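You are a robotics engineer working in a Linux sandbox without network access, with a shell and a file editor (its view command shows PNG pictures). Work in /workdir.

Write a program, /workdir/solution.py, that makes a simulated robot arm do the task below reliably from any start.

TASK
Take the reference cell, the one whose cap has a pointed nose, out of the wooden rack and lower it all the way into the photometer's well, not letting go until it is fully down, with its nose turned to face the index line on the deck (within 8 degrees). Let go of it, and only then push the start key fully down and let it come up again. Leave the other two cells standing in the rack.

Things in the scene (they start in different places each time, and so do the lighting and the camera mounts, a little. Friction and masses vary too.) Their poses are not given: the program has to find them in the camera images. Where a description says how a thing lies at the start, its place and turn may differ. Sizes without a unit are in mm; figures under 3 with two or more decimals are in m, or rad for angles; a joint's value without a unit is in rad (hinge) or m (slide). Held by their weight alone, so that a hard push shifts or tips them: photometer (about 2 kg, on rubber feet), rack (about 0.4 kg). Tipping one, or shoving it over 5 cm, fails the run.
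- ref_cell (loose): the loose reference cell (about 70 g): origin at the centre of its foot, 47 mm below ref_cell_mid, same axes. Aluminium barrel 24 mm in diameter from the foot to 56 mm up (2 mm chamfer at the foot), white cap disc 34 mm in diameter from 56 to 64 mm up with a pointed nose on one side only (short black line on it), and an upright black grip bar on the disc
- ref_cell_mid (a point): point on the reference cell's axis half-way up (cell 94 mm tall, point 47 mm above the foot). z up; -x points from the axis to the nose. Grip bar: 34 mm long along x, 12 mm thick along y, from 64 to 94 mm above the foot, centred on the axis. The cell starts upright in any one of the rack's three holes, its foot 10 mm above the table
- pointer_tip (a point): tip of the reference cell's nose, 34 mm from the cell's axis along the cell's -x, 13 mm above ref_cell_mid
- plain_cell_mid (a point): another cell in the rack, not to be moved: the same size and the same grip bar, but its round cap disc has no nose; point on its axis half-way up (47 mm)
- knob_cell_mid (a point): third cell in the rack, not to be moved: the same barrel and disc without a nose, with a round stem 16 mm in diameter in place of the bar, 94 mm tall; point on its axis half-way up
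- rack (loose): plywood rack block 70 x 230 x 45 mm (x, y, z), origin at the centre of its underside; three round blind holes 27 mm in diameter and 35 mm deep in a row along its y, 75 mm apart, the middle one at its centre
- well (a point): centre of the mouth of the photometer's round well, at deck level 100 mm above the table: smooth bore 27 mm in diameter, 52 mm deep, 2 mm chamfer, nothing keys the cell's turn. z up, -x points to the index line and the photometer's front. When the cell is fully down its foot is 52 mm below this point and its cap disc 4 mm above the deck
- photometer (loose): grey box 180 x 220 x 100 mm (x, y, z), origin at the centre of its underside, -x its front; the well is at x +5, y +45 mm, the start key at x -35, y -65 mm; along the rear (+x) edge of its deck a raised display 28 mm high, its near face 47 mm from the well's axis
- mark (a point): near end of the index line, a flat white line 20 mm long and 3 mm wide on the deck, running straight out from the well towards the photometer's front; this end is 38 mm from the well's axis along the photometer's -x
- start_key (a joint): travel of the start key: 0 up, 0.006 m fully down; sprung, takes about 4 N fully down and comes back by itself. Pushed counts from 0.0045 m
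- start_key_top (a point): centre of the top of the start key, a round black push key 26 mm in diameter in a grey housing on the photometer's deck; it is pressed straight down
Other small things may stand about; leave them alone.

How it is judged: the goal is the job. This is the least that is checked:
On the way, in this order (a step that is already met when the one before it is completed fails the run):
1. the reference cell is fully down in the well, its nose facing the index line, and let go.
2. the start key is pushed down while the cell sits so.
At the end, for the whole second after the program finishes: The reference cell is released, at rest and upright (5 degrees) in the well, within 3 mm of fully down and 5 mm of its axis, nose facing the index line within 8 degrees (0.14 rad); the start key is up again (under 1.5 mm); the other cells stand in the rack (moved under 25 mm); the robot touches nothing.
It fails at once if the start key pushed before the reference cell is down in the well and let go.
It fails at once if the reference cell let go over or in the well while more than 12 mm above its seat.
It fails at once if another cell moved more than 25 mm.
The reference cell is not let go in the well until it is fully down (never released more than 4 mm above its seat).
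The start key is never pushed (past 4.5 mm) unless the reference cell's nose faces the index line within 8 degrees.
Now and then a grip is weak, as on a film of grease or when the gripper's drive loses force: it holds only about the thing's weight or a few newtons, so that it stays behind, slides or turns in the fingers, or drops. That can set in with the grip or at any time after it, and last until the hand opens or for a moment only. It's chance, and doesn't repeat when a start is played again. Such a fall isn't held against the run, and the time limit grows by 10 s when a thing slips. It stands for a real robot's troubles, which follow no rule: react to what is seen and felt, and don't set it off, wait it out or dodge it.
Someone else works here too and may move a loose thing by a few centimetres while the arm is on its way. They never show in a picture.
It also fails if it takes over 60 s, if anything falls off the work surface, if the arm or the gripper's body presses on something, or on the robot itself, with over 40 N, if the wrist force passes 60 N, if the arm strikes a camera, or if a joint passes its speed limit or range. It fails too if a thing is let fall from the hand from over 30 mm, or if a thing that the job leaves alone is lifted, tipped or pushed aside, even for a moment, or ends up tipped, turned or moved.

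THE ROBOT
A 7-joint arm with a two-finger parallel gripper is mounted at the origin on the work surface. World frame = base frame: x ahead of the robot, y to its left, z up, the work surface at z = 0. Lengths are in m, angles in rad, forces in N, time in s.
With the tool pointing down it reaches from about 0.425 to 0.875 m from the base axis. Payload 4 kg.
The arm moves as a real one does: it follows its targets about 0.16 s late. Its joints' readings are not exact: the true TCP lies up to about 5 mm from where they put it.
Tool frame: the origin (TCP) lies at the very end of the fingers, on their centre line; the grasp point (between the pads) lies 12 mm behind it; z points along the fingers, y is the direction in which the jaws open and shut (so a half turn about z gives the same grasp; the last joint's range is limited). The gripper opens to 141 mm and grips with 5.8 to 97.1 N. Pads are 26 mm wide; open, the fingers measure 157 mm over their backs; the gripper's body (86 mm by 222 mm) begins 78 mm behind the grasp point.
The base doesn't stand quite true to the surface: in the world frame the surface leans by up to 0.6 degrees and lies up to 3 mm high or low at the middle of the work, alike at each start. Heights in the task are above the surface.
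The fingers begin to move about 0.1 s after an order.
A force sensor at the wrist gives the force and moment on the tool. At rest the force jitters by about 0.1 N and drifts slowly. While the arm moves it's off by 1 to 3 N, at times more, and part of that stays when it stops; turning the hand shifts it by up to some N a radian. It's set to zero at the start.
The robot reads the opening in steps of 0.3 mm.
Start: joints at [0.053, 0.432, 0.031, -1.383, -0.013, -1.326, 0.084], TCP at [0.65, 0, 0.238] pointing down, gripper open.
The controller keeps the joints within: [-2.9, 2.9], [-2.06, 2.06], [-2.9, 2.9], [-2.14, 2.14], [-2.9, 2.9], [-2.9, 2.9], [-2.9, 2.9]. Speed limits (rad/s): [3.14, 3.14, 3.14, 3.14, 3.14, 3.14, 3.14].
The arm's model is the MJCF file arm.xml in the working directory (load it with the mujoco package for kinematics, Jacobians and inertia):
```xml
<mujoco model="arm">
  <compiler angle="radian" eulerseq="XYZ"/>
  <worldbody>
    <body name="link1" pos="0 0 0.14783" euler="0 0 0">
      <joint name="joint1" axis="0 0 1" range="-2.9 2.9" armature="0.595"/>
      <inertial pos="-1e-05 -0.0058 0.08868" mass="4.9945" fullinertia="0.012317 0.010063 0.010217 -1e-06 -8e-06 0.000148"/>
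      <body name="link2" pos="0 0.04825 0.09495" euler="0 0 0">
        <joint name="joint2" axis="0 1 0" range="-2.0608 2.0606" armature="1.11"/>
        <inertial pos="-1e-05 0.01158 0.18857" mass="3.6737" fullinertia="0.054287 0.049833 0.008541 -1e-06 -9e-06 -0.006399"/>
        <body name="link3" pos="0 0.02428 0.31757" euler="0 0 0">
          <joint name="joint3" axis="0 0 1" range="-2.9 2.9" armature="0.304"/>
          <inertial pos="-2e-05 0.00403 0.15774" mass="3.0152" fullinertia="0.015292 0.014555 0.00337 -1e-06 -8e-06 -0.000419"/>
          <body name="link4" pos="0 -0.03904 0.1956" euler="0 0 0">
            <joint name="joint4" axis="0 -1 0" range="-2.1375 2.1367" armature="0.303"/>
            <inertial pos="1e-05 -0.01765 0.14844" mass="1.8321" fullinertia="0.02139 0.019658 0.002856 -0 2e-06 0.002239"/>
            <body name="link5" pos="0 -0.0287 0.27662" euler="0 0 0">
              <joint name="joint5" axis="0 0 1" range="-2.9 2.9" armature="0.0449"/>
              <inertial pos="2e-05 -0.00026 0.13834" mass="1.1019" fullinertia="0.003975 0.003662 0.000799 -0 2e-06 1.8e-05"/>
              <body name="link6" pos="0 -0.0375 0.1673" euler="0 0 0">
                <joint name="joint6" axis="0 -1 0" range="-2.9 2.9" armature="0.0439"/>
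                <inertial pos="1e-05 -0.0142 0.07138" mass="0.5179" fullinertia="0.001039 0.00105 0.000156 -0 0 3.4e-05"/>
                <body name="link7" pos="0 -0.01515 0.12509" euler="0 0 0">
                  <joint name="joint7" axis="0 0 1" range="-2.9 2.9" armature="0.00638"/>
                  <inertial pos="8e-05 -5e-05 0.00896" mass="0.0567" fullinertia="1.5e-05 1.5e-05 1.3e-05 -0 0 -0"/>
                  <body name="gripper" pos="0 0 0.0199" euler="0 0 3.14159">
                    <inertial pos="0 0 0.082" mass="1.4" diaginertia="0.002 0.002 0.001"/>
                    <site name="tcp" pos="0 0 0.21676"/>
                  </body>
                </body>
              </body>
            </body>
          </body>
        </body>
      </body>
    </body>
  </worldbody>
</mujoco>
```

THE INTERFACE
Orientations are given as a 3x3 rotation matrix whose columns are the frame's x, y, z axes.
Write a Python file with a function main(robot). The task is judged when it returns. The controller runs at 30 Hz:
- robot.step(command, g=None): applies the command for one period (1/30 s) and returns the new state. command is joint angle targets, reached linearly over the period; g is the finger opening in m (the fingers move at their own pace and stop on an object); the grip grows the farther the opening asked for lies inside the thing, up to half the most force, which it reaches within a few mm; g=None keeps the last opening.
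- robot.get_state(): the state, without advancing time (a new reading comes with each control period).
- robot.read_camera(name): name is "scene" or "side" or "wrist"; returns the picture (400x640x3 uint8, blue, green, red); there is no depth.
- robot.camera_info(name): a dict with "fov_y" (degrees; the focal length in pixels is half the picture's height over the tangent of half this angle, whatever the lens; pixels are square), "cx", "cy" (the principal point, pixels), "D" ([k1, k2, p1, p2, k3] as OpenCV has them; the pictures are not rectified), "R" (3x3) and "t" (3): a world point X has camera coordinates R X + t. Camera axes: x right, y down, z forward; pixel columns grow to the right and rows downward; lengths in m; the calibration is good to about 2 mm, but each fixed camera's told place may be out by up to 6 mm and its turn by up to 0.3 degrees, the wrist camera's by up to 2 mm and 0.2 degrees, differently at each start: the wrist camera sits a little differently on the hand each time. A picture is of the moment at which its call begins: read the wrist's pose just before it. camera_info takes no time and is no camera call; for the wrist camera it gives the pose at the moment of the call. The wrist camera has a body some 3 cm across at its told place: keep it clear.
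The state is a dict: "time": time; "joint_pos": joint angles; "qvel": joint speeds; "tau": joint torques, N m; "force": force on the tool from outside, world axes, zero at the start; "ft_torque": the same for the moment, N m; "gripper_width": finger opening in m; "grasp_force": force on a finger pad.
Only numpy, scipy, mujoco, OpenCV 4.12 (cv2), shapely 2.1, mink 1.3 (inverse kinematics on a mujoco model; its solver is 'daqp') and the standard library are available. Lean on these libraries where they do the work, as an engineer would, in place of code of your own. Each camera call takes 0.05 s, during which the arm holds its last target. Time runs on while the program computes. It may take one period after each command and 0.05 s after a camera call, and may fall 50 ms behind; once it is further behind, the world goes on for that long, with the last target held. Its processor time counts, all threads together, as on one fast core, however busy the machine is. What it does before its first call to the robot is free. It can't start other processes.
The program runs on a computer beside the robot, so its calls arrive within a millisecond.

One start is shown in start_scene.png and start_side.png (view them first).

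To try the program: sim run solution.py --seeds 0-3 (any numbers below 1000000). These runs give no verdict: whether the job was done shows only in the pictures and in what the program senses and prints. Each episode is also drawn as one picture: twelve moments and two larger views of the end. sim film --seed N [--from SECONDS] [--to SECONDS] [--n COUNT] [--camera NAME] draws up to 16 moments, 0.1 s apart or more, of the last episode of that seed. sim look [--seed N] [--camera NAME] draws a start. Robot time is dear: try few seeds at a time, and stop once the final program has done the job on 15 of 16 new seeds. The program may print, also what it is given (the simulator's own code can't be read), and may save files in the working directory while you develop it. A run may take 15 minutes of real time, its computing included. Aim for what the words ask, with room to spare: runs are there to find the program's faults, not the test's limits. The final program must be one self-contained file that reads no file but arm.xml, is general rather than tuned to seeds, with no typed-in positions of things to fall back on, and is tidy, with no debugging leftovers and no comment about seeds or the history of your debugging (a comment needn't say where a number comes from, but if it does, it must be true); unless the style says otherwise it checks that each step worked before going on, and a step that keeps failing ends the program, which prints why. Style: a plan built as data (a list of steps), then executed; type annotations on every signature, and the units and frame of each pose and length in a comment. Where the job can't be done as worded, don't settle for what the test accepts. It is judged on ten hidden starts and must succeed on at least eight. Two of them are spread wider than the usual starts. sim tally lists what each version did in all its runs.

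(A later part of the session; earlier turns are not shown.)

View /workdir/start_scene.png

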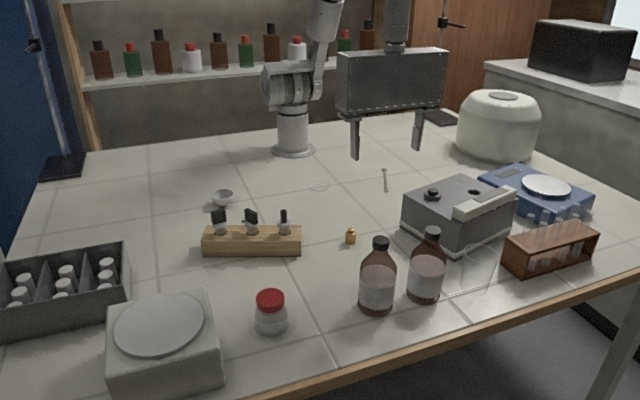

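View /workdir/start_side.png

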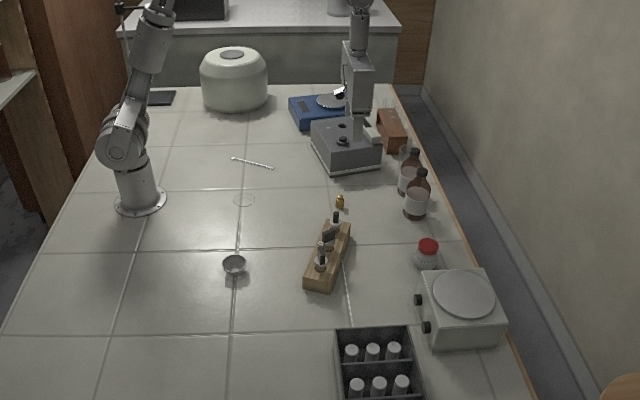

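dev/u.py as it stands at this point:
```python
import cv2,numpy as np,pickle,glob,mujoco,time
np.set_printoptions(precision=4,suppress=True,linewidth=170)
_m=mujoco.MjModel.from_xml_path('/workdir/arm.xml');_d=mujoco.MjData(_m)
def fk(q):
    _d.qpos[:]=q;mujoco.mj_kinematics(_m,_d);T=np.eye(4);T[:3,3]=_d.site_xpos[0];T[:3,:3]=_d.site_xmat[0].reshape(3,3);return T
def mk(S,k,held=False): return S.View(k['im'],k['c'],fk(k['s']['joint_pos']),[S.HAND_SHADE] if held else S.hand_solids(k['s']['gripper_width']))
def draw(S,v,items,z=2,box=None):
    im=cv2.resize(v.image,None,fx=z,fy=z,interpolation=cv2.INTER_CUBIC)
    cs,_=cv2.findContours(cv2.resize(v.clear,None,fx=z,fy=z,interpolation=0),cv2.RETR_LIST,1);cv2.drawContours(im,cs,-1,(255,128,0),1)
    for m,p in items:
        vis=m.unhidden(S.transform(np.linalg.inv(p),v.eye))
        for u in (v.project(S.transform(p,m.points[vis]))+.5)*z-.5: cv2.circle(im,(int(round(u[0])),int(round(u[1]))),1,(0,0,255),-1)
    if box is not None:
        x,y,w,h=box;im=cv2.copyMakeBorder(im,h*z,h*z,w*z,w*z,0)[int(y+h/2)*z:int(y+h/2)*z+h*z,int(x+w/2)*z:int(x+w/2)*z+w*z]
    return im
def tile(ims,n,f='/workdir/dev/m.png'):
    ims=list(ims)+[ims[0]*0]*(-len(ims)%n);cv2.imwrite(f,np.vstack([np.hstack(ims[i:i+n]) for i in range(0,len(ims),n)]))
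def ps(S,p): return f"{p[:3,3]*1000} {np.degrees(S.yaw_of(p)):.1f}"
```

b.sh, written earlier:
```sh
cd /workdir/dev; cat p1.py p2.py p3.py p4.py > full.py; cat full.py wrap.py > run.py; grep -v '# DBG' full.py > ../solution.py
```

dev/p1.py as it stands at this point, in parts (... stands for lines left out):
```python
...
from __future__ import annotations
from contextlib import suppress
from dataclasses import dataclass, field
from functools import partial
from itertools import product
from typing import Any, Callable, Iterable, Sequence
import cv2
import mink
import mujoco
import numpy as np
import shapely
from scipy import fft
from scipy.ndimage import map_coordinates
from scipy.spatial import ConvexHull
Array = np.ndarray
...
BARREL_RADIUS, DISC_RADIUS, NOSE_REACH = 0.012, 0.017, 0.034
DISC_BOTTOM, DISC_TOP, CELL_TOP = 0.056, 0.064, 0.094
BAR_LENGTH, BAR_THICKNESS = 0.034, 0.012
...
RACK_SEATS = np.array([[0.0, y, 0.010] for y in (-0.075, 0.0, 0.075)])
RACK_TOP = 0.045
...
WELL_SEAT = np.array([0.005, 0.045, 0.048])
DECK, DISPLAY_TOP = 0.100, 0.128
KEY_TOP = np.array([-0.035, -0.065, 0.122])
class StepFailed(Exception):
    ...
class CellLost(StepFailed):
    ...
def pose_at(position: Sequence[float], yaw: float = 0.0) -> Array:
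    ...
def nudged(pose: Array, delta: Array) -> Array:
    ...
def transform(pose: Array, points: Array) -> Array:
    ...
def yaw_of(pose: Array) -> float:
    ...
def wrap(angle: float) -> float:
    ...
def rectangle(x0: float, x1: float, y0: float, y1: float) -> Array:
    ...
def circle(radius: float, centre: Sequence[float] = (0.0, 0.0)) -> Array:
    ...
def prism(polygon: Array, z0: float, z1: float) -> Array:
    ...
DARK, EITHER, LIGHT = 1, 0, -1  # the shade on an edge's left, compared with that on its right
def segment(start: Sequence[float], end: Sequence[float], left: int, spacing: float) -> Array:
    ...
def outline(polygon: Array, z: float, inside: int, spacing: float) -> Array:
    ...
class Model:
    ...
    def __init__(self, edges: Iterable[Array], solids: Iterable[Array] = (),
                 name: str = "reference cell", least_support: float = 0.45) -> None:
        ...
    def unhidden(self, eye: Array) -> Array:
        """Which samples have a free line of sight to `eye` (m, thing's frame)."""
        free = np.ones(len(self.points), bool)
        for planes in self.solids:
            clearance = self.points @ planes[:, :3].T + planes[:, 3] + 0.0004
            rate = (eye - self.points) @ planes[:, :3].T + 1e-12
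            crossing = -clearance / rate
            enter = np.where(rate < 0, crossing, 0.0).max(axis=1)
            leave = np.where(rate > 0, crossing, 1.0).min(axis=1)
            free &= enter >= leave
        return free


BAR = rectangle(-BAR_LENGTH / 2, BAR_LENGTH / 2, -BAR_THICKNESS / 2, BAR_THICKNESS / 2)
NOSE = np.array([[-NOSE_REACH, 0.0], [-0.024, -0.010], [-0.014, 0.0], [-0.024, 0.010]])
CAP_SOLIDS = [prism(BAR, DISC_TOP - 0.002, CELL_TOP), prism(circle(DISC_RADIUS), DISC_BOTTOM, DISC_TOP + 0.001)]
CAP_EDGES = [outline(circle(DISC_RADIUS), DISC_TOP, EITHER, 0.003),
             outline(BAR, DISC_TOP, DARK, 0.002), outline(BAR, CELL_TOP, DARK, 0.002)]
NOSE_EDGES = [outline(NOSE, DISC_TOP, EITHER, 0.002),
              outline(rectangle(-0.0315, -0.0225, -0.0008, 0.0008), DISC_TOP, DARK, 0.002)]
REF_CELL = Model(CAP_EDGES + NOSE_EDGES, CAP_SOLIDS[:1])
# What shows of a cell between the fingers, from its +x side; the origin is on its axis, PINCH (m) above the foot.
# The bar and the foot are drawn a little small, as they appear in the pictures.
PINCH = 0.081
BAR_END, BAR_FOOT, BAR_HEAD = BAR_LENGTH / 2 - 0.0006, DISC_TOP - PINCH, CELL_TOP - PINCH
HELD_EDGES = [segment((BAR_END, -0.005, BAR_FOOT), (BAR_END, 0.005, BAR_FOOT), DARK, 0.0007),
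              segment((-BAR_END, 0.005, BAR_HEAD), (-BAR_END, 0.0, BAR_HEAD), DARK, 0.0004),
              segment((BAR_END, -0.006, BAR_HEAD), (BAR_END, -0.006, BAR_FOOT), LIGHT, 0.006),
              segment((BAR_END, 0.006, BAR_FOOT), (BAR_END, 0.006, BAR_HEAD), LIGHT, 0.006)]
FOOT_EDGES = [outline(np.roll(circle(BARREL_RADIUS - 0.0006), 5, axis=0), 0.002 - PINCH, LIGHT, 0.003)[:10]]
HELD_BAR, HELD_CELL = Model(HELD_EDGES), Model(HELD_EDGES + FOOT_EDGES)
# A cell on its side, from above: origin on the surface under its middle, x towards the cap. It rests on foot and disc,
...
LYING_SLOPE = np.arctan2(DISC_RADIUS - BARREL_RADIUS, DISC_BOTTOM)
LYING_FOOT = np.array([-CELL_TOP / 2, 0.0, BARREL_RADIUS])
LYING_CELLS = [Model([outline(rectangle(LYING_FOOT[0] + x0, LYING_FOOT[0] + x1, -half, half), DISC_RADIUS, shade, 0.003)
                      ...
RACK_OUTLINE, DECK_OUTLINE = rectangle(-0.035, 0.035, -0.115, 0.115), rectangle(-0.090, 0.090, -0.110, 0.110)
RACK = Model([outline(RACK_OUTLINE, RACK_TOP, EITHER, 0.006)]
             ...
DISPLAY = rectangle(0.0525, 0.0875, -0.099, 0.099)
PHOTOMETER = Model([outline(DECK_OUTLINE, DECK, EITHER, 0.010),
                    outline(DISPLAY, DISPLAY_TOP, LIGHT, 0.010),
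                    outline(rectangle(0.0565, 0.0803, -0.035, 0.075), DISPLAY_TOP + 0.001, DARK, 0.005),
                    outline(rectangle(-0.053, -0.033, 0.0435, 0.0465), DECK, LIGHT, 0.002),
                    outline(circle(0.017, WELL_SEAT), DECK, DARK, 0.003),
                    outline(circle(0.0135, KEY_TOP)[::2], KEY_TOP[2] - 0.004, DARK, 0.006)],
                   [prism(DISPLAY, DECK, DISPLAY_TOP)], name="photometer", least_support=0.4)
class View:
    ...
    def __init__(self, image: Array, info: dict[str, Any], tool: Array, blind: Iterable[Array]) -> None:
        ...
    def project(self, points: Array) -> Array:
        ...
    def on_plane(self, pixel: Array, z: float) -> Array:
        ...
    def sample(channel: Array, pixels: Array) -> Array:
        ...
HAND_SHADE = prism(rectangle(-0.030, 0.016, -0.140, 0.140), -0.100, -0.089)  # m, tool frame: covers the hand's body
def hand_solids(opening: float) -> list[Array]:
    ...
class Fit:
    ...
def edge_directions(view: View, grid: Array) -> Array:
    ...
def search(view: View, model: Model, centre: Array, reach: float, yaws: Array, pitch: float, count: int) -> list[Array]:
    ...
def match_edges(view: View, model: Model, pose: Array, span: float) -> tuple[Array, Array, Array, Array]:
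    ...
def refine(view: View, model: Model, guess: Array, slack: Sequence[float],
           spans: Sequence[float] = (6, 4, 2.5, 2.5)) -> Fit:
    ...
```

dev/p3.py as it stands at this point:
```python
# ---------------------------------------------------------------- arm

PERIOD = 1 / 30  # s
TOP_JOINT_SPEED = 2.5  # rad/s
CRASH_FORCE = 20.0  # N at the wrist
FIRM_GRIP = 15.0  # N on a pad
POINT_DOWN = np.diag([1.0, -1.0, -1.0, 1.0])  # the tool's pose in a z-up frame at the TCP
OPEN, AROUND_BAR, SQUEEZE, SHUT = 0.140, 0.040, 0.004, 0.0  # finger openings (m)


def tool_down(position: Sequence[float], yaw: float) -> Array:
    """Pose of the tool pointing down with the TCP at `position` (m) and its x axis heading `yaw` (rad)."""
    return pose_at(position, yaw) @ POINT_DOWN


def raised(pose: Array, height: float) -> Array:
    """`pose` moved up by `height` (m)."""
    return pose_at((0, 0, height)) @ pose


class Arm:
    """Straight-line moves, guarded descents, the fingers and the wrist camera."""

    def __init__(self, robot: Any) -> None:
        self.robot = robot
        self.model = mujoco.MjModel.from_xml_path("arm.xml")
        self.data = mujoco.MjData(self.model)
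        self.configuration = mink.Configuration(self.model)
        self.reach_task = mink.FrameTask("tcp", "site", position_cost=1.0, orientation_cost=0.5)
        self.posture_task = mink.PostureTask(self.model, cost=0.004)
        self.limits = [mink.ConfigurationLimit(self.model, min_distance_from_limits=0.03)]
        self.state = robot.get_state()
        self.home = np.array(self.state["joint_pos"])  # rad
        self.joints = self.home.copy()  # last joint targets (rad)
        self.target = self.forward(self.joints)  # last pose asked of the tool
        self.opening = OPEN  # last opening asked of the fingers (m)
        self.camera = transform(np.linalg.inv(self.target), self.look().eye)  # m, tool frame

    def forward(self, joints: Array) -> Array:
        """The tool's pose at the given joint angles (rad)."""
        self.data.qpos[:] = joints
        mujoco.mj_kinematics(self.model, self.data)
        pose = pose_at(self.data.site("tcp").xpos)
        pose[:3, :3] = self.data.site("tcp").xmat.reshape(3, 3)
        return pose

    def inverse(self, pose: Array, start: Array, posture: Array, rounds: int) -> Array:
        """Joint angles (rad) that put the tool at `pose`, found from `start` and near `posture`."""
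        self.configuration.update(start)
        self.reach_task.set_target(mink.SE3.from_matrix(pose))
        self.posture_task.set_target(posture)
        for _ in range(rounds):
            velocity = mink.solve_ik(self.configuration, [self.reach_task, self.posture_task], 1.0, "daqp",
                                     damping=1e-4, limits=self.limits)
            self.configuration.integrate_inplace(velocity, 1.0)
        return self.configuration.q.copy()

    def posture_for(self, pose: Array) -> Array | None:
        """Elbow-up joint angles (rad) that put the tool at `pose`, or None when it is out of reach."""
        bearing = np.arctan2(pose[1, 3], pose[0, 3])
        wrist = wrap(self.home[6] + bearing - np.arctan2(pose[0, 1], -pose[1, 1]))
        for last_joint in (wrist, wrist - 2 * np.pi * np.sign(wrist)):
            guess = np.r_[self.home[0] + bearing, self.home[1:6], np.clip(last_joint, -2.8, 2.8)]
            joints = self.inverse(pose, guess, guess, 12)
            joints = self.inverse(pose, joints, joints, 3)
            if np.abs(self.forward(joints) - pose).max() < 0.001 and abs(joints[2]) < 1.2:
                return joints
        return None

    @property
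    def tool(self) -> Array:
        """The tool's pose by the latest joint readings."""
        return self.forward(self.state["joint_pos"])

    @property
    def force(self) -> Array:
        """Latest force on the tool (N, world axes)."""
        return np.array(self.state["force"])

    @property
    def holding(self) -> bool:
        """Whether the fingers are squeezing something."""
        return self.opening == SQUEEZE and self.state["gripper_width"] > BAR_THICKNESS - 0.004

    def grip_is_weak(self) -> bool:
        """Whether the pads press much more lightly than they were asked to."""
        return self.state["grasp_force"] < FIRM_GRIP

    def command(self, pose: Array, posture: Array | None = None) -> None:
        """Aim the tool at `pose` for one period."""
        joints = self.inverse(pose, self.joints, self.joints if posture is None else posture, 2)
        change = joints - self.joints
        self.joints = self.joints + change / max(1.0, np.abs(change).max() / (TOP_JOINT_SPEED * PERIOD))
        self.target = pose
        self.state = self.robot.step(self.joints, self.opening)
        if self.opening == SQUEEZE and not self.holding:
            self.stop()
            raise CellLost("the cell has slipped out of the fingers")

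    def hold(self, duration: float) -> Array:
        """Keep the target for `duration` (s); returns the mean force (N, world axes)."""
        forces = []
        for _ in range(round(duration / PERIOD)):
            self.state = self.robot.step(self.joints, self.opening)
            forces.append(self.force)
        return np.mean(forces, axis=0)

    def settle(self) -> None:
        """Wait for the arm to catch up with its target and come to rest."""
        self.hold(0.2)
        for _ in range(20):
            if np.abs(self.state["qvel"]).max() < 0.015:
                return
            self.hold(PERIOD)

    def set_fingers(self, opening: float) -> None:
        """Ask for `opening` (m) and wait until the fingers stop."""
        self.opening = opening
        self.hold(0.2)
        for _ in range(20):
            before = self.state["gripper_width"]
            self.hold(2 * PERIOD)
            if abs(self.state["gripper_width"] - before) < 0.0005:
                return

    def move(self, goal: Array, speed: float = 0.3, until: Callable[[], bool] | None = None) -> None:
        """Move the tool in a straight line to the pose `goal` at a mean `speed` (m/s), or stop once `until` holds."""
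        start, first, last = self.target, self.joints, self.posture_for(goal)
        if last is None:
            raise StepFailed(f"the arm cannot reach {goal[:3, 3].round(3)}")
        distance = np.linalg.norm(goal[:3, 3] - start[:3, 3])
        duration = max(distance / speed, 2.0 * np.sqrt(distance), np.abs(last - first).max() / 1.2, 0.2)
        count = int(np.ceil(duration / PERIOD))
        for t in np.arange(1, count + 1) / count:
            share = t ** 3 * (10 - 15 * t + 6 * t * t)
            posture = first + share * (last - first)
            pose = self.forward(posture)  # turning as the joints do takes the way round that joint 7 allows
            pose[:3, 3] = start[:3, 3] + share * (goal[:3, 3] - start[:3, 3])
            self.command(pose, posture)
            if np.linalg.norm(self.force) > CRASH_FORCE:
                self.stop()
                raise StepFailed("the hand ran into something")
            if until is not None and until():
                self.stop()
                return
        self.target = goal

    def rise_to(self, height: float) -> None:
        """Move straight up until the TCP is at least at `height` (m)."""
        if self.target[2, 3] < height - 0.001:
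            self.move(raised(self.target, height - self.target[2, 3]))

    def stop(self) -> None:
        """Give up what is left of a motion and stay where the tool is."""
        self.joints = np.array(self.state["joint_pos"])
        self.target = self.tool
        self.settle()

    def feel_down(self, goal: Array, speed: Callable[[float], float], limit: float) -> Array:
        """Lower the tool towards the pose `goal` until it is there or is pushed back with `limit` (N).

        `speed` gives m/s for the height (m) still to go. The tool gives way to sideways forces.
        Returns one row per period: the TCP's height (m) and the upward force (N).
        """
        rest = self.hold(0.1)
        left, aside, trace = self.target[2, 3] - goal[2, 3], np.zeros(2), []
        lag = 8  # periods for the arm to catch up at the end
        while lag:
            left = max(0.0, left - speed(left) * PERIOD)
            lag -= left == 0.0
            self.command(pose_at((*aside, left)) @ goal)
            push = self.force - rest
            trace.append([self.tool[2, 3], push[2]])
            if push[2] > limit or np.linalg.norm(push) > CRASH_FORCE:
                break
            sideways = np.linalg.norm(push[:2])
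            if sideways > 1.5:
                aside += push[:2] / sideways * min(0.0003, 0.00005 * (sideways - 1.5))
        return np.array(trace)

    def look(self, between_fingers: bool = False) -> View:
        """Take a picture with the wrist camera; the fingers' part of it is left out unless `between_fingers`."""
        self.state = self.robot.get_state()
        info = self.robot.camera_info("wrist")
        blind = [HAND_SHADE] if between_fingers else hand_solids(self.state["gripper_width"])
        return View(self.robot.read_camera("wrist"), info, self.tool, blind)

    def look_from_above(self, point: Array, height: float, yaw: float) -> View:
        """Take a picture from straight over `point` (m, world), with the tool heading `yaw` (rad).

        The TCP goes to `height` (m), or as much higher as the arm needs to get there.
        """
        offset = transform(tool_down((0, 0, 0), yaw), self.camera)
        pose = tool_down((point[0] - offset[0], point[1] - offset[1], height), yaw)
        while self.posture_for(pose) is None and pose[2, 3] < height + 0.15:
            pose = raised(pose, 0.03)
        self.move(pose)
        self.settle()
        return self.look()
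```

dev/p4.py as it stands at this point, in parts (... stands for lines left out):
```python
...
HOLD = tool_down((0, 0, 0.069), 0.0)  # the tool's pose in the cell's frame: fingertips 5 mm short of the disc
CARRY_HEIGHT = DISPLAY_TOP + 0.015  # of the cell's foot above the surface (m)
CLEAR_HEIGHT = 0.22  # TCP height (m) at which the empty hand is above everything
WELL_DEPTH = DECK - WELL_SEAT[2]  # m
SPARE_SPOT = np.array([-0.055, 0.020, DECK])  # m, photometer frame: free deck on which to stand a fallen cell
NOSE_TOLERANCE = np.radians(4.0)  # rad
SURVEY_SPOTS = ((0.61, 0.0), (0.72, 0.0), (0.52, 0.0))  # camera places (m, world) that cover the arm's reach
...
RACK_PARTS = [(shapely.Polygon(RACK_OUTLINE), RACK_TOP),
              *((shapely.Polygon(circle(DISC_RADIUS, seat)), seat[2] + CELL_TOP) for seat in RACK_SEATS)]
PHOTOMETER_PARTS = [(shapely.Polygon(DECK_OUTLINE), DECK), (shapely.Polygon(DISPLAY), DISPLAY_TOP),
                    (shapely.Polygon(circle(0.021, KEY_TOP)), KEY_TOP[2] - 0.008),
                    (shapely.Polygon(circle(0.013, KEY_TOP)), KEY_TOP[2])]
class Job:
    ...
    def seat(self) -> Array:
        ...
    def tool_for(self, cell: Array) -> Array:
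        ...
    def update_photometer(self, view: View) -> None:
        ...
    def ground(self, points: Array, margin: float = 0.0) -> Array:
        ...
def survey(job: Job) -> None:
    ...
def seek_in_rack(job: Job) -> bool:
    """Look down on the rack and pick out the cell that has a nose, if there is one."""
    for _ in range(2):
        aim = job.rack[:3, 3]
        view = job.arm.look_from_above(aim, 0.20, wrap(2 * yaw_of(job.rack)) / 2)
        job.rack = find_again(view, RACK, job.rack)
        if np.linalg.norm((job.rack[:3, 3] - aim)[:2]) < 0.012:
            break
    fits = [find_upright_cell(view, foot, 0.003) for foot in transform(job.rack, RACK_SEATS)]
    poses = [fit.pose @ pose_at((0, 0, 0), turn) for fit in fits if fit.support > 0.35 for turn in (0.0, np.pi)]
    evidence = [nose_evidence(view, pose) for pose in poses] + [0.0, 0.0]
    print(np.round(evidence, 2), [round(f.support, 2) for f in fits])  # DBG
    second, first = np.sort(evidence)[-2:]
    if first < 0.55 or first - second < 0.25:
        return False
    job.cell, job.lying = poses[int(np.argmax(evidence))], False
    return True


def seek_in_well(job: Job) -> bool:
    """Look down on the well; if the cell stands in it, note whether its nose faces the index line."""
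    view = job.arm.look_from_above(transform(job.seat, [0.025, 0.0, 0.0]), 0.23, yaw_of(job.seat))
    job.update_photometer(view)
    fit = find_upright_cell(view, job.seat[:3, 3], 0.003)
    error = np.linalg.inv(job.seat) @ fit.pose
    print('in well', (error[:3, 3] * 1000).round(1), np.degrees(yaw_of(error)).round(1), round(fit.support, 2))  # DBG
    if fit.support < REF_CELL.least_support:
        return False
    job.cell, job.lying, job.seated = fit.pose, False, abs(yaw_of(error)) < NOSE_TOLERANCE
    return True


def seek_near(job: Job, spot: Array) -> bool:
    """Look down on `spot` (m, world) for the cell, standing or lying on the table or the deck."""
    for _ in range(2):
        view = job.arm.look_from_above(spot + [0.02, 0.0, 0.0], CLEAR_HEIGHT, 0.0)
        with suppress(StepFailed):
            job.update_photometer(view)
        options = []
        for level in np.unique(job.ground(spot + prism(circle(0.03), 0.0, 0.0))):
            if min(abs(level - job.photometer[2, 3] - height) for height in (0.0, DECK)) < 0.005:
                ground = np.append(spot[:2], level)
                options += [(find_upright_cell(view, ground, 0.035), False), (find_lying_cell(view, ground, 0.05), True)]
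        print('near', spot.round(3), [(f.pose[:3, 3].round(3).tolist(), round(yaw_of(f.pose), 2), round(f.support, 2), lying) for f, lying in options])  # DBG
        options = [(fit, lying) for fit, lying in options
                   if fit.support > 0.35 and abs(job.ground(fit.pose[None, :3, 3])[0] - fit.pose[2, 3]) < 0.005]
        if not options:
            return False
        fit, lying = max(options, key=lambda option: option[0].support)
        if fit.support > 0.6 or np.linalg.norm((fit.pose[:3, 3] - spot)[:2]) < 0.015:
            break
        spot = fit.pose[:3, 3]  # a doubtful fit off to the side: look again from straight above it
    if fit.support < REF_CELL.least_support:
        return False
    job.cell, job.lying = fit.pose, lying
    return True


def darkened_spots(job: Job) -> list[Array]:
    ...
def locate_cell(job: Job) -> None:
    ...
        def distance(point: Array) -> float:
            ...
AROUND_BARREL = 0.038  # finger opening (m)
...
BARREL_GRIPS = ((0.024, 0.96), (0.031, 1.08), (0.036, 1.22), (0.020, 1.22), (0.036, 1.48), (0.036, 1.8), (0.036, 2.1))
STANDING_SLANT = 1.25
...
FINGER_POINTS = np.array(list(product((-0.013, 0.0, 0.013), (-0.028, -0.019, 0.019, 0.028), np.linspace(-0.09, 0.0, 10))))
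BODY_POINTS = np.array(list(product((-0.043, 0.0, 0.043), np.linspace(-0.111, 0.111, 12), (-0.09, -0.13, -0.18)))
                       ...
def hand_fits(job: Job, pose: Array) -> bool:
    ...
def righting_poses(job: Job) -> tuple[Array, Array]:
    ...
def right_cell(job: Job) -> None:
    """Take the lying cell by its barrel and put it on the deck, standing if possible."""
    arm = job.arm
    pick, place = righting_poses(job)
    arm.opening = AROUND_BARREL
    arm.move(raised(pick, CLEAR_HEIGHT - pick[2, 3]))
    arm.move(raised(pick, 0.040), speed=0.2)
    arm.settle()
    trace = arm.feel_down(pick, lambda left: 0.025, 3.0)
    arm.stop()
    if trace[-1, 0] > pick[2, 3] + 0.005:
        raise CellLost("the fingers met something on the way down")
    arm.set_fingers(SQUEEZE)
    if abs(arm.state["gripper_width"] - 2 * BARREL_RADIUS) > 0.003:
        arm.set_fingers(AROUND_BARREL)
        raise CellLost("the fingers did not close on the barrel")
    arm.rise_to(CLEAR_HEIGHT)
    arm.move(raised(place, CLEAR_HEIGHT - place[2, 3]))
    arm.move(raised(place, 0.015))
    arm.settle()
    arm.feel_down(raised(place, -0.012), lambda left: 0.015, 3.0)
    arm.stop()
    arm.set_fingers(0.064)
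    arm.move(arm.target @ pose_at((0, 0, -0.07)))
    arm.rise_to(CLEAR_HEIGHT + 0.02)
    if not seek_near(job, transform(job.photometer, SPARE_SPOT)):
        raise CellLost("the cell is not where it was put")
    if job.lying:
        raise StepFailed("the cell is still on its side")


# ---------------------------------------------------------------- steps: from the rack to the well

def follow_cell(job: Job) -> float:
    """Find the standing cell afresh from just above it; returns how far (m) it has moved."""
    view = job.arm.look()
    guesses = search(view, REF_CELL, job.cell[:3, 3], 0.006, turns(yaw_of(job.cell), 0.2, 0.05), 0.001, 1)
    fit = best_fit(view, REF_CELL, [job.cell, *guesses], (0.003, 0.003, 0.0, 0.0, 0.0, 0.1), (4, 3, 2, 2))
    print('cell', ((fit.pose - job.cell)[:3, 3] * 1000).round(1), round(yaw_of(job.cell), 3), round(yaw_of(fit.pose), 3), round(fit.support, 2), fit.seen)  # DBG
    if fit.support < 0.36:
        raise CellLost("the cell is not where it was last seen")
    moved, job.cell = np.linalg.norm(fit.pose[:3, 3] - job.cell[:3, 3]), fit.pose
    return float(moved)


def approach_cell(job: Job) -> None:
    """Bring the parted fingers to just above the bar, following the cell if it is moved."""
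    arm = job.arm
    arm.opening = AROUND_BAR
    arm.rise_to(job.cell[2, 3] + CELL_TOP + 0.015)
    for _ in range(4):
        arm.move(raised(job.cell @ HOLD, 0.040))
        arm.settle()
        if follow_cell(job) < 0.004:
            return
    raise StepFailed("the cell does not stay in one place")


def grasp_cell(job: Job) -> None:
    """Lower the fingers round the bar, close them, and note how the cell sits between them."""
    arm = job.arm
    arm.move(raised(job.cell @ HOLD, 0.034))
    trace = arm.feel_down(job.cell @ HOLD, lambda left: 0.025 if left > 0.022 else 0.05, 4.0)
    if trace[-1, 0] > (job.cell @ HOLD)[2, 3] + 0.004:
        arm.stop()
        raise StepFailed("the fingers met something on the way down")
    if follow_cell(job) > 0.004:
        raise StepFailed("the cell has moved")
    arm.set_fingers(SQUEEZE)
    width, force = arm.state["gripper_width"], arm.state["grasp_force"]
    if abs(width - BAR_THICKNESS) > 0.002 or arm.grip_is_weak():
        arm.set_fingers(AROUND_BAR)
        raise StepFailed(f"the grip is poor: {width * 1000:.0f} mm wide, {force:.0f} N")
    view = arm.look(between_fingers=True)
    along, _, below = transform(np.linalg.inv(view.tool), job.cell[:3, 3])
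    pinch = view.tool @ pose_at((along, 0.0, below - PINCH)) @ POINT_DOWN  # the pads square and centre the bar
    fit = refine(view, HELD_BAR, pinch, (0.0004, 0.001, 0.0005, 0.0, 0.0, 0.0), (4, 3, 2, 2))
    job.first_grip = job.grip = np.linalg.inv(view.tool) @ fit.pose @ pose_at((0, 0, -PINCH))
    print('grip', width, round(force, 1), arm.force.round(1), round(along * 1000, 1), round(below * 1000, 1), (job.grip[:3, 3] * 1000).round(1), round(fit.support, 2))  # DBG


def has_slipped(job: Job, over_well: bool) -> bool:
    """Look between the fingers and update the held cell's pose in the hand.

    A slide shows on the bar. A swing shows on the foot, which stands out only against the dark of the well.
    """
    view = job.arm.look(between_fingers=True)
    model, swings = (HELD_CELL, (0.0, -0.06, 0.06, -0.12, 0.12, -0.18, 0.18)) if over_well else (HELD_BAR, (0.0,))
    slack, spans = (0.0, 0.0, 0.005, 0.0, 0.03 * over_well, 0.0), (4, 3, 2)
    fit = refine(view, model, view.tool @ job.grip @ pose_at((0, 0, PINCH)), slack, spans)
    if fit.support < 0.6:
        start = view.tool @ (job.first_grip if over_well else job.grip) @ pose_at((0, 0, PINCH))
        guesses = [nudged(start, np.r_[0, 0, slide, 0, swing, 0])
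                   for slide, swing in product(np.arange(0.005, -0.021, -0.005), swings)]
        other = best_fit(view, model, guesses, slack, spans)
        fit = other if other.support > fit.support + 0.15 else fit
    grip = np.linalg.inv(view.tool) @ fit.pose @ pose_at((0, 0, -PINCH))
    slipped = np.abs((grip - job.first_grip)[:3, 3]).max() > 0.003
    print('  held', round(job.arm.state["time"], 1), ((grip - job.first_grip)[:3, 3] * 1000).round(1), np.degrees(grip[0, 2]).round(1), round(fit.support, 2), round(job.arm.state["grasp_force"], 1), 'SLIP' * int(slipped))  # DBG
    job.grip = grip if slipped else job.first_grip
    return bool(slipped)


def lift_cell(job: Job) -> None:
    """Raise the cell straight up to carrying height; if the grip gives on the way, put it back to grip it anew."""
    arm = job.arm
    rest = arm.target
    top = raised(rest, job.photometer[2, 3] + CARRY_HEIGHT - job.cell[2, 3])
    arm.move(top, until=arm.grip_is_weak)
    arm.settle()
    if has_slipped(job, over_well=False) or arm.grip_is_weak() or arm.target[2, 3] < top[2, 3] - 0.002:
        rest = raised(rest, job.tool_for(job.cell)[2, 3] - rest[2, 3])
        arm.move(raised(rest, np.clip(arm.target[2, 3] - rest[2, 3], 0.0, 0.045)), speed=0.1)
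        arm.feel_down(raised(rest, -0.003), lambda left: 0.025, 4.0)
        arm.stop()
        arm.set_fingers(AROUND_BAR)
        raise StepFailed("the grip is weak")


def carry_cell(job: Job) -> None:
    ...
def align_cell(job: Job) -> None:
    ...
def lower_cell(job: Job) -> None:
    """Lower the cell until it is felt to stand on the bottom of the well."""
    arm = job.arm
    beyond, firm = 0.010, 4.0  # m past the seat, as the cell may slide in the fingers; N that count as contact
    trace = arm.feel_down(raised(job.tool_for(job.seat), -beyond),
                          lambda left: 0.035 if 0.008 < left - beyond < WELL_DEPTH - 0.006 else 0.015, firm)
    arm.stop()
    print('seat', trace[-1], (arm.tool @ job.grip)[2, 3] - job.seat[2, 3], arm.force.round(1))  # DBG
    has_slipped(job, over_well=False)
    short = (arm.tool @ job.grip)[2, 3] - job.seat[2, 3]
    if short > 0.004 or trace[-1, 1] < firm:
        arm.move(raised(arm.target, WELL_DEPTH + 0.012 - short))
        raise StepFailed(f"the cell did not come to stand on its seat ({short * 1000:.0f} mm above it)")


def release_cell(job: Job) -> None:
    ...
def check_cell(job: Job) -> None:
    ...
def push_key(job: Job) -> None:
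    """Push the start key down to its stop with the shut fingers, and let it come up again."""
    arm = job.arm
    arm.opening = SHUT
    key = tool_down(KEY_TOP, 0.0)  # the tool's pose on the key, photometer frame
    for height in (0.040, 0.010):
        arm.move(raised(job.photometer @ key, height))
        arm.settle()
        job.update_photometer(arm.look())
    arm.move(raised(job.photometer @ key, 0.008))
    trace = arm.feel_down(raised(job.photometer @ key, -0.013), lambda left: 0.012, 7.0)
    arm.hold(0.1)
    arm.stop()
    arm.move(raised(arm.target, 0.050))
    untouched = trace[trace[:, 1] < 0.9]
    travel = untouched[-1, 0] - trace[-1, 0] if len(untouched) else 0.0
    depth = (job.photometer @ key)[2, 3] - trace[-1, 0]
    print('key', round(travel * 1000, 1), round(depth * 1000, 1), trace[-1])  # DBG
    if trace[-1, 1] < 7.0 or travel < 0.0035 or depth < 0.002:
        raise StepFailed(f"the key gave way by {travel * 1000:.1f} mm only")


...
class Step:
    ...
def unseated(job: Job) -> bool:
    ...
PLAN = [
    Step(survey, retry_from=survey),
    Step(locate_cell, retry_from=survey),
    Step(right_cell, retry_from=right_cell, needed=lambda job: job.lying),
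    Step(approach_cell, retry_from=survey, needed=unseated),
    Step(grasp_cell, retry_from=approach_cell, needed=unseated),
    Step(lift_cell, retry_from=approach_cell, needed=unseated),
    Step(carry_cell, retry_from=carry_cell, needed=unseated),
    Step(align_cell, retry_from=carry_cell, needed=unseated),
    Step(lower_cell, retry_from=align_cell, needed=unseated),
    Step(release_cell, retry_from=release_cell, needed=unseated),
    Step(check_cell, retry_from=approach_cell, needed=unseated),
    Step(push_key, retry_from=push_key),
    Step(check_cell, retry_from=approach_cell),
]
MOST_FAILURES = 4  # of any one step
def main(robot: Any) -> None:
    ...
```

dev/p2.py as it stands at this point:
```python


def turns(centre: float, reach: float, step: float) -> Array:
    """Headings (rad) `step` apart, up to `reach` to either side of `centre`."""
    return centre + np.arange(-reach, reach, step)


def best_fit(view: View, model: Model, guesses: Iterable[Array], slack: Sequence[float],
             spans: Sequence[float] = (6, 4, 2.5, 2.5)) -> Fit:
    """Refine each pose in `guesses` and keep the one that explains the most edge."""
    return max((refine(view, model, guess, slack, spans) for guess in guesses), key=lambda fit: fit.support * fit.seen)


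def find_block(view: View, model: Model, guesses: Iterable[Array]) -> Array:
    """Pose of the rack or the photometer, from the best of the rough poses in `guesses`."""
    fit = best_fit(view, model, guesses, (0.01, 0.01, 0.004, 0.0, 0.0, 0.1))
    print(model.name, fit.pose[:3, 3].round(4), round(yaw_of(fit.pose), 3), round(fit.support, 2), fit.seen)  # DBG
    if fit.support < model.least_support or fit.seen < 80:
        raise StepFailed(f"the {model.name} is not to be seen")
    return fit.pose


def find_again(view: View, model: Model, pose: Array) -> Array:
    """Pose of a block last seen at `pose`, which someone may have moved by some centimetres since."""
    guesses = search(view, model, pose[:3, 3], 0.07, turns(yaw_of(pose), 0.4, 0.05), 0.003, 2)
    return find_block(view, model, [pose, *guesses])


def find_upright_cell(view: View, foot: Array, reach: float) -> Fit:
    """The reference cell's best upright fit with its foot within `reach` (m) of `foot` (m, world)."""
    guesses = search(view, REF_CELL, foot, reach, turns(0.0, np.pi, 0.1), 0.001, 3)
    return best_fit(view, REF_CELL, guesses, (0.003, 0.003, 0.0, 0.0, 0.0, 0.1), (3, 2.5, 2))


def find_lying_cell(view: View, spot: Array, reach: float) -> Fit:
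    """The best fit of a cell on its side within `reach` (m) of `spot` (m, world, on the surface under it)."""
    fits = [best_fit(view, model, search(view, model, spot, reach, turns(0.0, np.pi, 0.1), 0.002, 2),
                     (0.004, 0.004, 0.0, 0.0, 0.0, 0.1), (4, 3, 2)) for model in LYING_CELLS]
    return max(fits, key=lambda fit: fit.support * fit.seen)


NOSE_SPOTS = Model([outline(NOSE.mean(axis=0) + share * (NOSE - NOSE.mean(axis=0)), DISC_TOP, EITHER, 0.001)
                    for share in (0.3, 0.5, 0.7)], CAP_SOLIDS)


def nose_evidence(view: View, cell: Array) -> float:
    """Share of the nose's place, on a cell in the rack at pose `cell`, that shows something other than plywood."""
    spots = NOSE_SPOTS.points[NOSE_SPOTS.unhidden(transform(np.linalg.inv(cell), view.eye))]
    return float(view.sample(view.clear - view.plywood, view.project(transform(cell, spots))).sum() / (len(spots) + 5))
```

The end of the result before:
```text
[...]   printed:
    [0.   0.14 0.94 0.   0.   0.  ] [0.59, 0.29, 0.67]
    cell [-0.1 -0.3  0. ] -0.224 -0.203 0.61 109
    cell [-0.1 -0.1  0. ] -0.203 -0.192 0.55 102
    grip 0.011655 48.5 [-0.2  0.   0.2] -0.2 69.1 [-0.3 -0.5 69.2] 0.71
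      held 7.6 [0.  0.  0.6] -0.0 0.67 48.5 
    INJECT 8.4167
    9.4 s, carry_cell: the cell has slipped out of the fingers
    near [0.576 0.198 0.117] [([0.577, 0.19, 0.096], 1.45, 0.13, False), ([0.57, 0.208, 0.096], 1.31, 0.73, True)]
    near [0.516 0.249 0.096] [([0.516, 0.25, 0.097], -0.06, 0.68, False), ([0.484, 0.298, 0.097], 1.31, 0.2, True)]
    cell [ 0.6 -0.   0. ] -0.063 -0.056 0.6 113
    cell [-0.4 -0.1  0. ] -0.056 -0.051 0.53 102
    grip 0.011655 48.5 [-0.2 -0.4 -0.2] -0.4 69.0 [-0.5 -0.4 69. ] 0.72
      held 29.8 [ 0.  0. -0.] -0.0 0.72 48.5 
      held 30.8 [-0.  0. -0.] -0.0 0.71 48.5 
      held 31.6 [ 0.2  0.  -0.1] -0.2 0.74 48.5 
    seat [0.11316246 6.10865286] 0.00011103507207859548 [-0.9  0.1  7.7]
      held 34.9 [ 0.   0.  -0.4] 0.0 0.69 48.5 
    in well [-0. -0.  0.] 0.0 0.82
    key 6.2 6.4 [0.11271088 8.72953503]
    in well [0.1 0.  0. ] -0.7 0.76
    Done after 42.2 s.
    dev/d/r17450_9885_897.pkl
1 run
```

```bash
cd /workdir/dev; python - <<'E'
from u import *
import full as S
ims=[]
for f in ('d/r17447_9880_107.pkl','d/r17046_24152_663.pkl'):
    pics,log=pickle.load(open(f,'rb'));v=mk(S,pics[2]);a=v.image[30:170,170:470].copy();b=a.copy();b[v.plywood[30:170,170:470]>0]=(0,255,255)
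    ims+=[cv2.resize(x,None,fx=3,fy=3,interpolation=2) for x in (a,b)]
tile(ims,2)
E
```

View /workdir/dev/m.png

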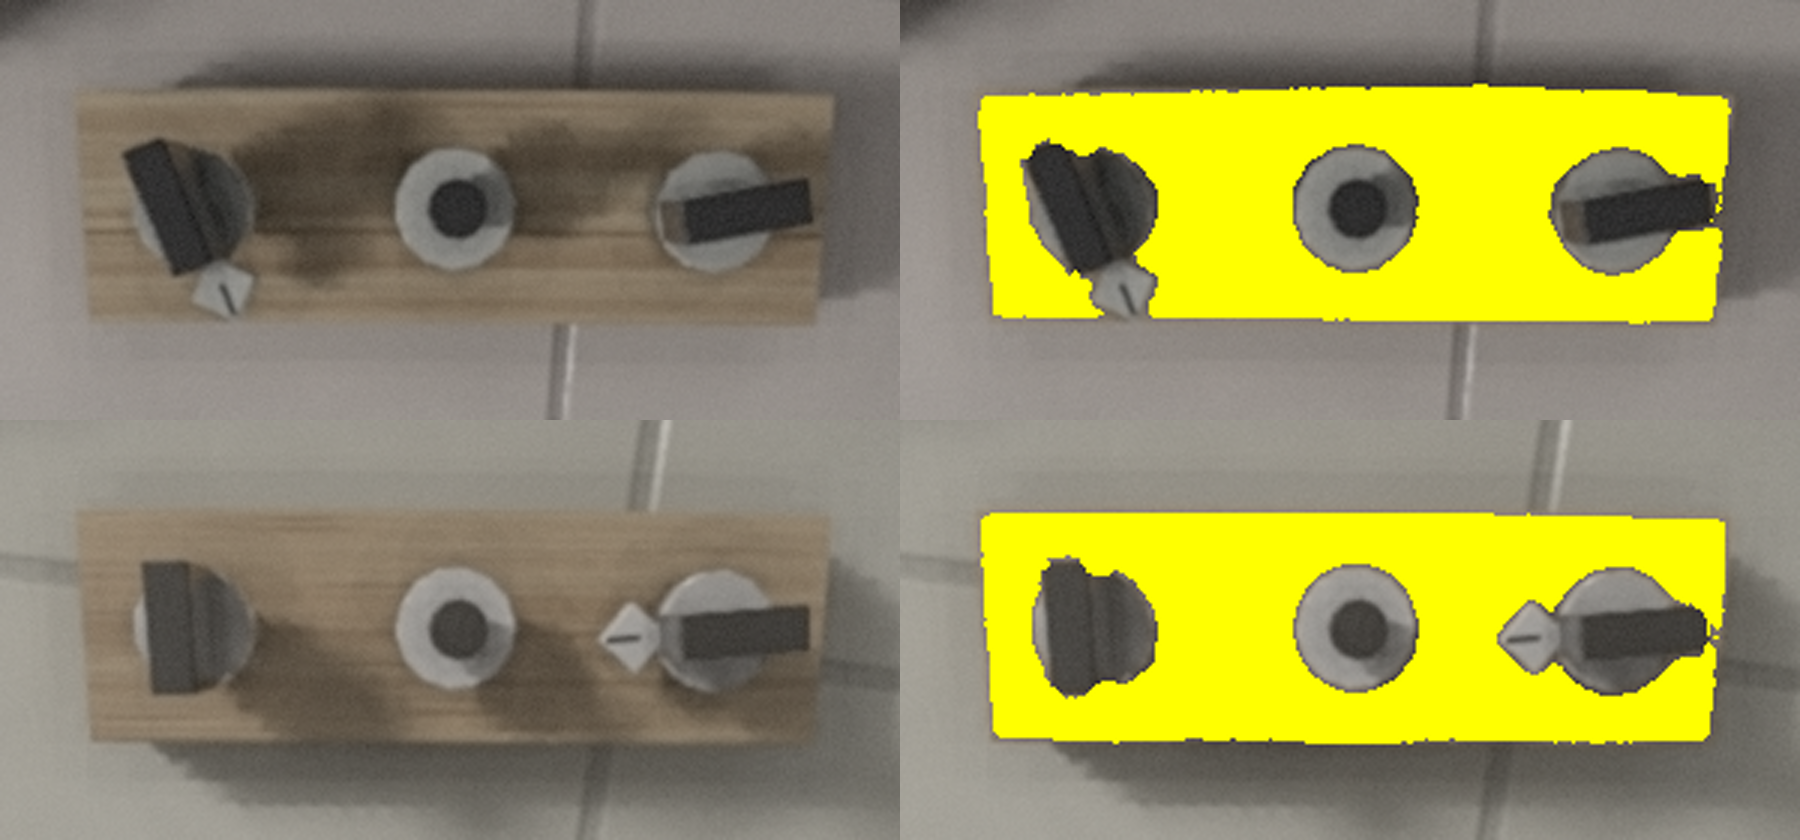

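```bash
cd /workdir/dev; python - <<'E'
def rep(s,a,b):
    assert a in s,a
    return s.replace(a,b)
s=open('p1.py').read()
s=rep(s,"(-BAR_END, 0.005, BAR_HEAD), (-BAR_END, 0.0, BAR_HEAD)","(-BAR_END, 0.0, BAR_HEAD), (-BAR_END, -0.005, BAR_HEAD)")
s=rep(s,"BAR_FOOT), LIGHT, 0.006)","BAR_FOOT), DARK, 0.006)");s=rep(s,"BAR_HEAD), LIGHT, 0.006)","BAR_HEAD), DARK, 0.006)")
open('p1.py','w').write(s)
s=open('p3.py').read()
s=rep(s,'''speed: Callable[[float], float], limit: float) -> Array:
        """Lower the tool towards the pose `goal` until it is there or is pushed back with `limit` (N).

        `speed` gives m/s for the height (m) still to go. The tool gives way to sideways forces.
''','''pace: Callable[[float], tuple[float, float]]) -> Array:
        """Lower the tool towards the pose `goal`, giving way to sideways forces, until it is there or is held up.

        For the height (m) still to go, `pace` gives the speed (m/s) and the upward force (N) at which to stop.
''')
s=rep(s,"            left = max(0.0, left - speed(left) * PERIOD)","            speed, limit = pace(left)\n            left = max(0.0, left - speed * PERIOD)")
s=rep(s,"CRASH_FORCE = 20.0","CRASH_FORCE = 28.0")
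open('p3.py','w').write(s)
s=open('p4.py').read()
s=rep(s,"lambda left: 0.025, 3.0)","lambda left: (0.025, 3.0))");s=rep(s,"lambda left: 0.015, 3.0)","lambda left: (0.015, 3.0))")
s=rep(s,"lambda left: 0.025 if left > 0.022 else 0.05, 4.0)","lambda left: (0.025 if left > 0.022 else 0.05, 4.0))")
s=rep(s,"lambda left: 0.025, 4.0)","lambda left: (0.025, 4.0))");s=rep(s,"lambda left: 0.012, 7.0)","lambda left: (0.012, 7.0))")
a=s.index("    trace = arm.feel_down(raised(job.tool_for(job.seat), -beyond)");b=s.index("    arm.stop()\n    print('seat'")
s=s[:a]+'''
    def pace(left: float) -> tuple[float, float]:
        """Slow and light at the mouth and at the bottom; firmer in between, where a tilted cell rubs on the bore."""
        return (0.030, 12.0) if 0.008 < left - beyond < WELL_DEPTH - 0.008 else (0.015, firm)

    trace = arm.feel_down(raised(job.tool_for(job.seat), -beyond), pace)
'''+s[b:]
a=s.index("    fits = [find_upright_cell(view, foot");b=s.index("def seek_in_well")
s=s[:a]+'''    cells = [find_upright_cell(view, foot, 0.003).pose for foot in transform(job.rack, RACK_SEATS)]
    ranked = sorted(((max(nose_evidence(view, end) for end in both_ways(cell)), cell) for cell in cells),
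                    key=lambda entry: -entry[0])
    print([round(e, 2) for e, _ in ranked])  # DBG
    for cell in (cell for evidence, cell in ranked if evidence > 0.35):
        # From straight above, the bar hides neither end of the cap.
        view = job.arm.look_from_above(cell[:3, 3], 0.17, heading)
        fit = find_upright_cell(view, cell[:3, 3], 0.004)
        tail, nose = sorted(both_ways(fit.pose), key=partial(nose_evidence, view))
        print('confirm', round(fit.support, 2), round(nose_evidence(view, nose), 2), round(nose_evidence(view, tail), 2))  # DBG
        if fit.support > REF_CELL.least_support and nose_evidence(view, nose) - nose_evidence(view, tail) > 0.5:
            job.cell, job.lying = nose, False
            return True
    return False


'''+s[b:]
s=rep(s,'''    for _ in range(2):
        aim = job.rack[:3, 3]
        view = job.arm.look_from_above(aim, 0.20, wrap(2 * yaw_of(job.rack)) / 2)''','''    heading = wrap(2 * yaw_of(job.rack)) / 2  # rad: the rack lies across the picture
    for _ in range(2):
        aim = job.rack[:3, 3]
        view = job.arm.look_from_above(aim, 0.20, heading)''')
a=s.index("def follow_cell");b=s.index("def approach_cell")
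s=s[:a]+'''def follow_cell(job: Job) -> float:
    """Find the standing cell afresh from just above it; returns how far (m) it is from where it was thought to be."""
    view = job.arm.look()
    guesses = search(view, REF_CELL, job.cell[:3, 3], 0.040, turns(yaw_of(job.cell), 0.2, 0.07), 0.0013, 2)
    fit = best_fit(view, REF_CELL, [job.cell, *guesses], (0.003, 0.003, 0.0, 0.0, 0.0, 0.1), (4, 3, 2, 2))
    print('cell', ((fit.pose - job.cell)[:3, 3] * 1000).round(1), round(yaw_of(job.cell), 3), round(yaw_of(fit.pose), 3), round(fit.support, 2), fit.seen)  # DBG
    moved = float(np.linalg.norm(fit.pose[:3, 3] - job.cell[:3, 3]))
    if fit.support < 0.36 or moved > 0.008:
        raise CellLost("the cell is not where it was last seen")
    job.cell = fit.pose
    return moved


'''+s[b:]
s=rep(s,'''"""Bring the parted fingers to just above the bar, following the cell if it is moved."""''','''"""Bring the parted fingers to just above the bar."""''')
a=s.index("    fit = refine(view, model, view.tool @ job.grip");b=s.index("def lift_cell")
s=s[:a]+'''    pinch = view.tool @ job.grip @ pose_at((0, 0, PINCH))
    fit = refine(view, model, pinch, slack, spans)
    if fit.support < 0.7:
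        guesses = [nudged(pinch, np.r_[0, 0, job.grip[2, 3] - job.first_grip[2, 3] - slide, 0, swing, 0])
                   for slide, swing in product(np.arange(-0.005, 0.021, 0.005), swings)]
        other = best_fit(view, model, guesses, slack, spans)
        fit = other if other.support > fit.support + 0.15 else fit
    grip = np.linalg.inv(view.tool) @ fit.pose @ pose_at((0, 0, -PINCH))
    print('  held', round(job.arm.state["time"], 1), ((grip - job.first_grip)[:3, 3] * 1000).round(1), np.degrees(grip[0, 2]).round(1), round(fit.support, 2), round(job.arm.state["grasp_force"], 1))  # DBG
    if fit.support > 0.55:
        job.grip = grip if np.abs((grip - job.first_grip)[:3, 3]).max() > 0.0025 else job.first_grip
    return job.grip is not job.first_grip


'''+s[b:]
open('p4.py','w').write(s)
s=open('p2.py').read()
s=rep(s,"NOSE_SPOTS =",'''def both_ways(cell: Array) -> tuple[Array, Array]:
    """The pose `cell` and the same half a turn on, which only the nose tells apart."""
    return cell, cell @ pose_at((0, 0, 0), np.pi)


NOSE_SPOTS =''')
open('p2.py','w').write(s)
E
sh b.sh
cat > mkslip.sh <<'E'
# slide(m) swing(rad) seeds : re-close the fingers at an offset without telling the program
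cd /workdir; f=dev/slip_$1_$2.py; cp dev/run.py $f; cat >> $f <<X
_n=[0]
def _lift(job):
    a=job.arm
    if _n[0]: return lift_cell(job)
    _n[0]=1;T=a.target;a.set_fingers(0.02)
    a.move(raised(T@nudged(pose_at((0,0,-0.012)),np.r_[0,0,0,0,$2,0])@pose_at((0,0,0.012)),$1));a.settle();a.set_fingers(SQUEEZE)
    if $4:
        a.move(raised(a.target,.06));a.move(raised(T,0.14+$1))
    else: lift_cell(job)
PLAN[5]=Step(_lift,approach_cell,unseated)
X
sim run $f --seeds $3 | grep -v 'drawn\|^    photometer\|^    rack'
E
sh mkslip.sh 0.010 0 20 0 > o1.txt & sh mkslip.sh 0.012 0.0 21 1 > o2.txt & sh mkslip.sh 0.002 0.11 22 1 > o3.txt & sh mkslip.sh 0.006 -0.14 23 1 > o4.txt; wait; cat o[1-4].txt
```

```text
seed 20: ran (32.27 s, 0.36 s of it while the program computed)
  peaks (forces smoothed over 0.04 s; joint_speed as a share of its limit): {'wrist_N': 15.19, 'joint_speed': 0.66}; upsets: ['photometer was moved 26 mm at 18.4 s']
  printed:
    [0.92, 0.05, 0.01]
    confirm 0.72 0.94 0.0
    cell [ 0.1 -1.2  0. ] -0.739 -0.724 0.55 113
    cell [-0.5 -0.1  0. ] -0.724 -0.735 0.6 102
    grip 0.011655 48.5 [ 0.3 -0.1  0.4] -0.4 69.1 [-0.4 -0.1 69.1] 0.84
      held 9.8 [ 0.  -0.  10.6] -0.0 0.85 48.5
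    13.6 s, _lift: the grip is weak
    cell [ 0.6 -0.9  0. ] -0.735 -0.722 0.65 111
    cell [-0.4  0.1  0. ] -0.722 -0.737 0.6 102
    grip 0.011655 48.5 [ 0.7 -0.1  0.1] -0.4 69.1 [-0.4 -0.2 69.1] 0.85
      held 17.5 [-0.   0.   0.8] 0.0 0.81 48.5
      held 19.2 [0.  0.  0.1] 0.0 0.8 48.5
      held 20.1 [-0.4  0.   0.2] 0.3 0.86 48.5
    seat [0.11374081 7.26723469] 0.00019136918997903624 [-2.1  0.1 10.4]
      held 23.5 [-0. -0. -0.] -0.0 0.77 48.5
    in well [ 0.  -0.8  0. ] -0.1 0.77
    key 6.5 7.1 [0.11226244 8.40948021]
    in well [-0.1 -0.6  0. ] -0.2 0.81
    Done after 30.9 s.
    dev/d/r17590_16932_457.pkl
1 run
seed 21: ran (24.5 s, 0.53 s of it while the program computed)
  peaks (forces smoothed over 0.04 s; joint_speed as a share of its limit): {'wrist_N': 18.47, 'joint_speed': 0.48}
  printed:
    [0.94, 0.08, 0.07]
    confirm 0.79 0.94 0.0
    cell [0.5 0.4 0. ] 0.028 0.036 0.58 111
    cell [-0.2 -0.2  0. ] 0.036 0.038 0.61 102
    grip 0.011655 48.4 [ 0.1 -0.1  0.6] -0.2 69.1 [-0.4 -0.2 69. ] 0.85
      held 11.5 [ 0.   0.  11.9] 0.0 0.8 48.5
      held 12.3 [ 1.  0. 12.] -0.7 0.8 48.5
    seat [0.12483305 4.42437677] -0.0013361838938287865 [-0.2  0.6  7.7]
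      held 15.8 [ 1.  -0.  11.8] -0.7 0.8 48.6
    in well [ 0.3 -0.8  0. ] -0.3 0.68
    key 6.3 6.5 [0.11275781 9.59611521]
    in well [ 0.1 -0.9  0. ] -0.6 0.72
    Done after 23.0 s.
    dev/d/r17584_16929_530.pkl
1 run
seed 22: ran (25.6 s, 0.43 s of it while the program computed)
  peaks (forces smoothed over 0.04 s; joint_speed as a share of its limit): {'wrist_N': 14.58, 'joint_speed': 0.7}
  printed:
    [0.87, 0.51, 0.02]
    confirm 0.79 0.94 0.15
    cell [-0.4 -1.6  0. ] -1.266 -1.267 0.63 113
    cell [-0.2  0.   0. ] -1.267 -1.273 0.56 102
    grip 0.011655 48.5 [-0.4  0.4  0.2] -0.1 69.1 [-0.4 -0.1 68.9] 0.84
      held 11.8 [0. 0. 1.] -0.0 0.73 48.5
      held 12.6 [-7.9 -0.   5.1] 5.1 0.84 48.5
      held 13.4 [-8.3 -0.   5. ] 5.4 0.83 48.5
    seat [0.11743331 8.61676456] -0.0002613022774711968 [-3.  -0.4 10.9]
      held 16.9 [-8.3  0.   4.8] 5.4 0.93 48.6
    in well [-0.1 -0.9  0. ] -0.5 0.83
    key 6.5 5.9 [0.11229565 7.95697223]
    in well [-0.  -0.9  0. ] -0.5 0.81
    Done after 24.2 s.
    dev/d/r17585_16937_74.pkl
1 run
seed 23: ran (25.99 s, 0.49 s of it while the program computed)
  peaks (forces smoothed over 0.04 s; joint_speed as a share of its limit): {'wrist_N': 12.52, 'joint_speed': 0.44}; upsets: ['photometer was moved 27 mm at 10.8 s']
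  printed:
    [0.93, 0.03, 0.01]
    confirm 0.75 0.94 0.03
    cell [-0.1 -0.4  0. ] -0.854 -0.844 0.61 111
    cell [-0.5  0.4  0. ] -0.844 -0.849 0.59 102
    grip 0.011655 48.5 [-0.1 -1.1  0.2] -0.8 69.1 [-0.4  0.1 69.5] 0.79
      held 11.7 [-0.  -0.  -2.4] 0.0 0.4 48.5
      held 12.5 [12.9  0.   7.7] -8.6 0.75 48.5
      held 13.4 [12.9  0.   7.7] -8.7 0.79 48.5
    seat [0.12013649 5.34960206] -0.0032098329812003945 [-0.9  0.1  5.3]
      held 17.0 [12.9  0.   7.6] -8.7 0.72 48.5
    in well [ 0.3 -1.   0. ] -0.2 0.8
    key 6.1 7.5 [0.1119788  7.46842504]
    in well [ 0.9 -0.8  0. ] -0.1 0.89
    Done after 24.6 s.
    dev/d/r17585_16930_729.pkl
1 run
```

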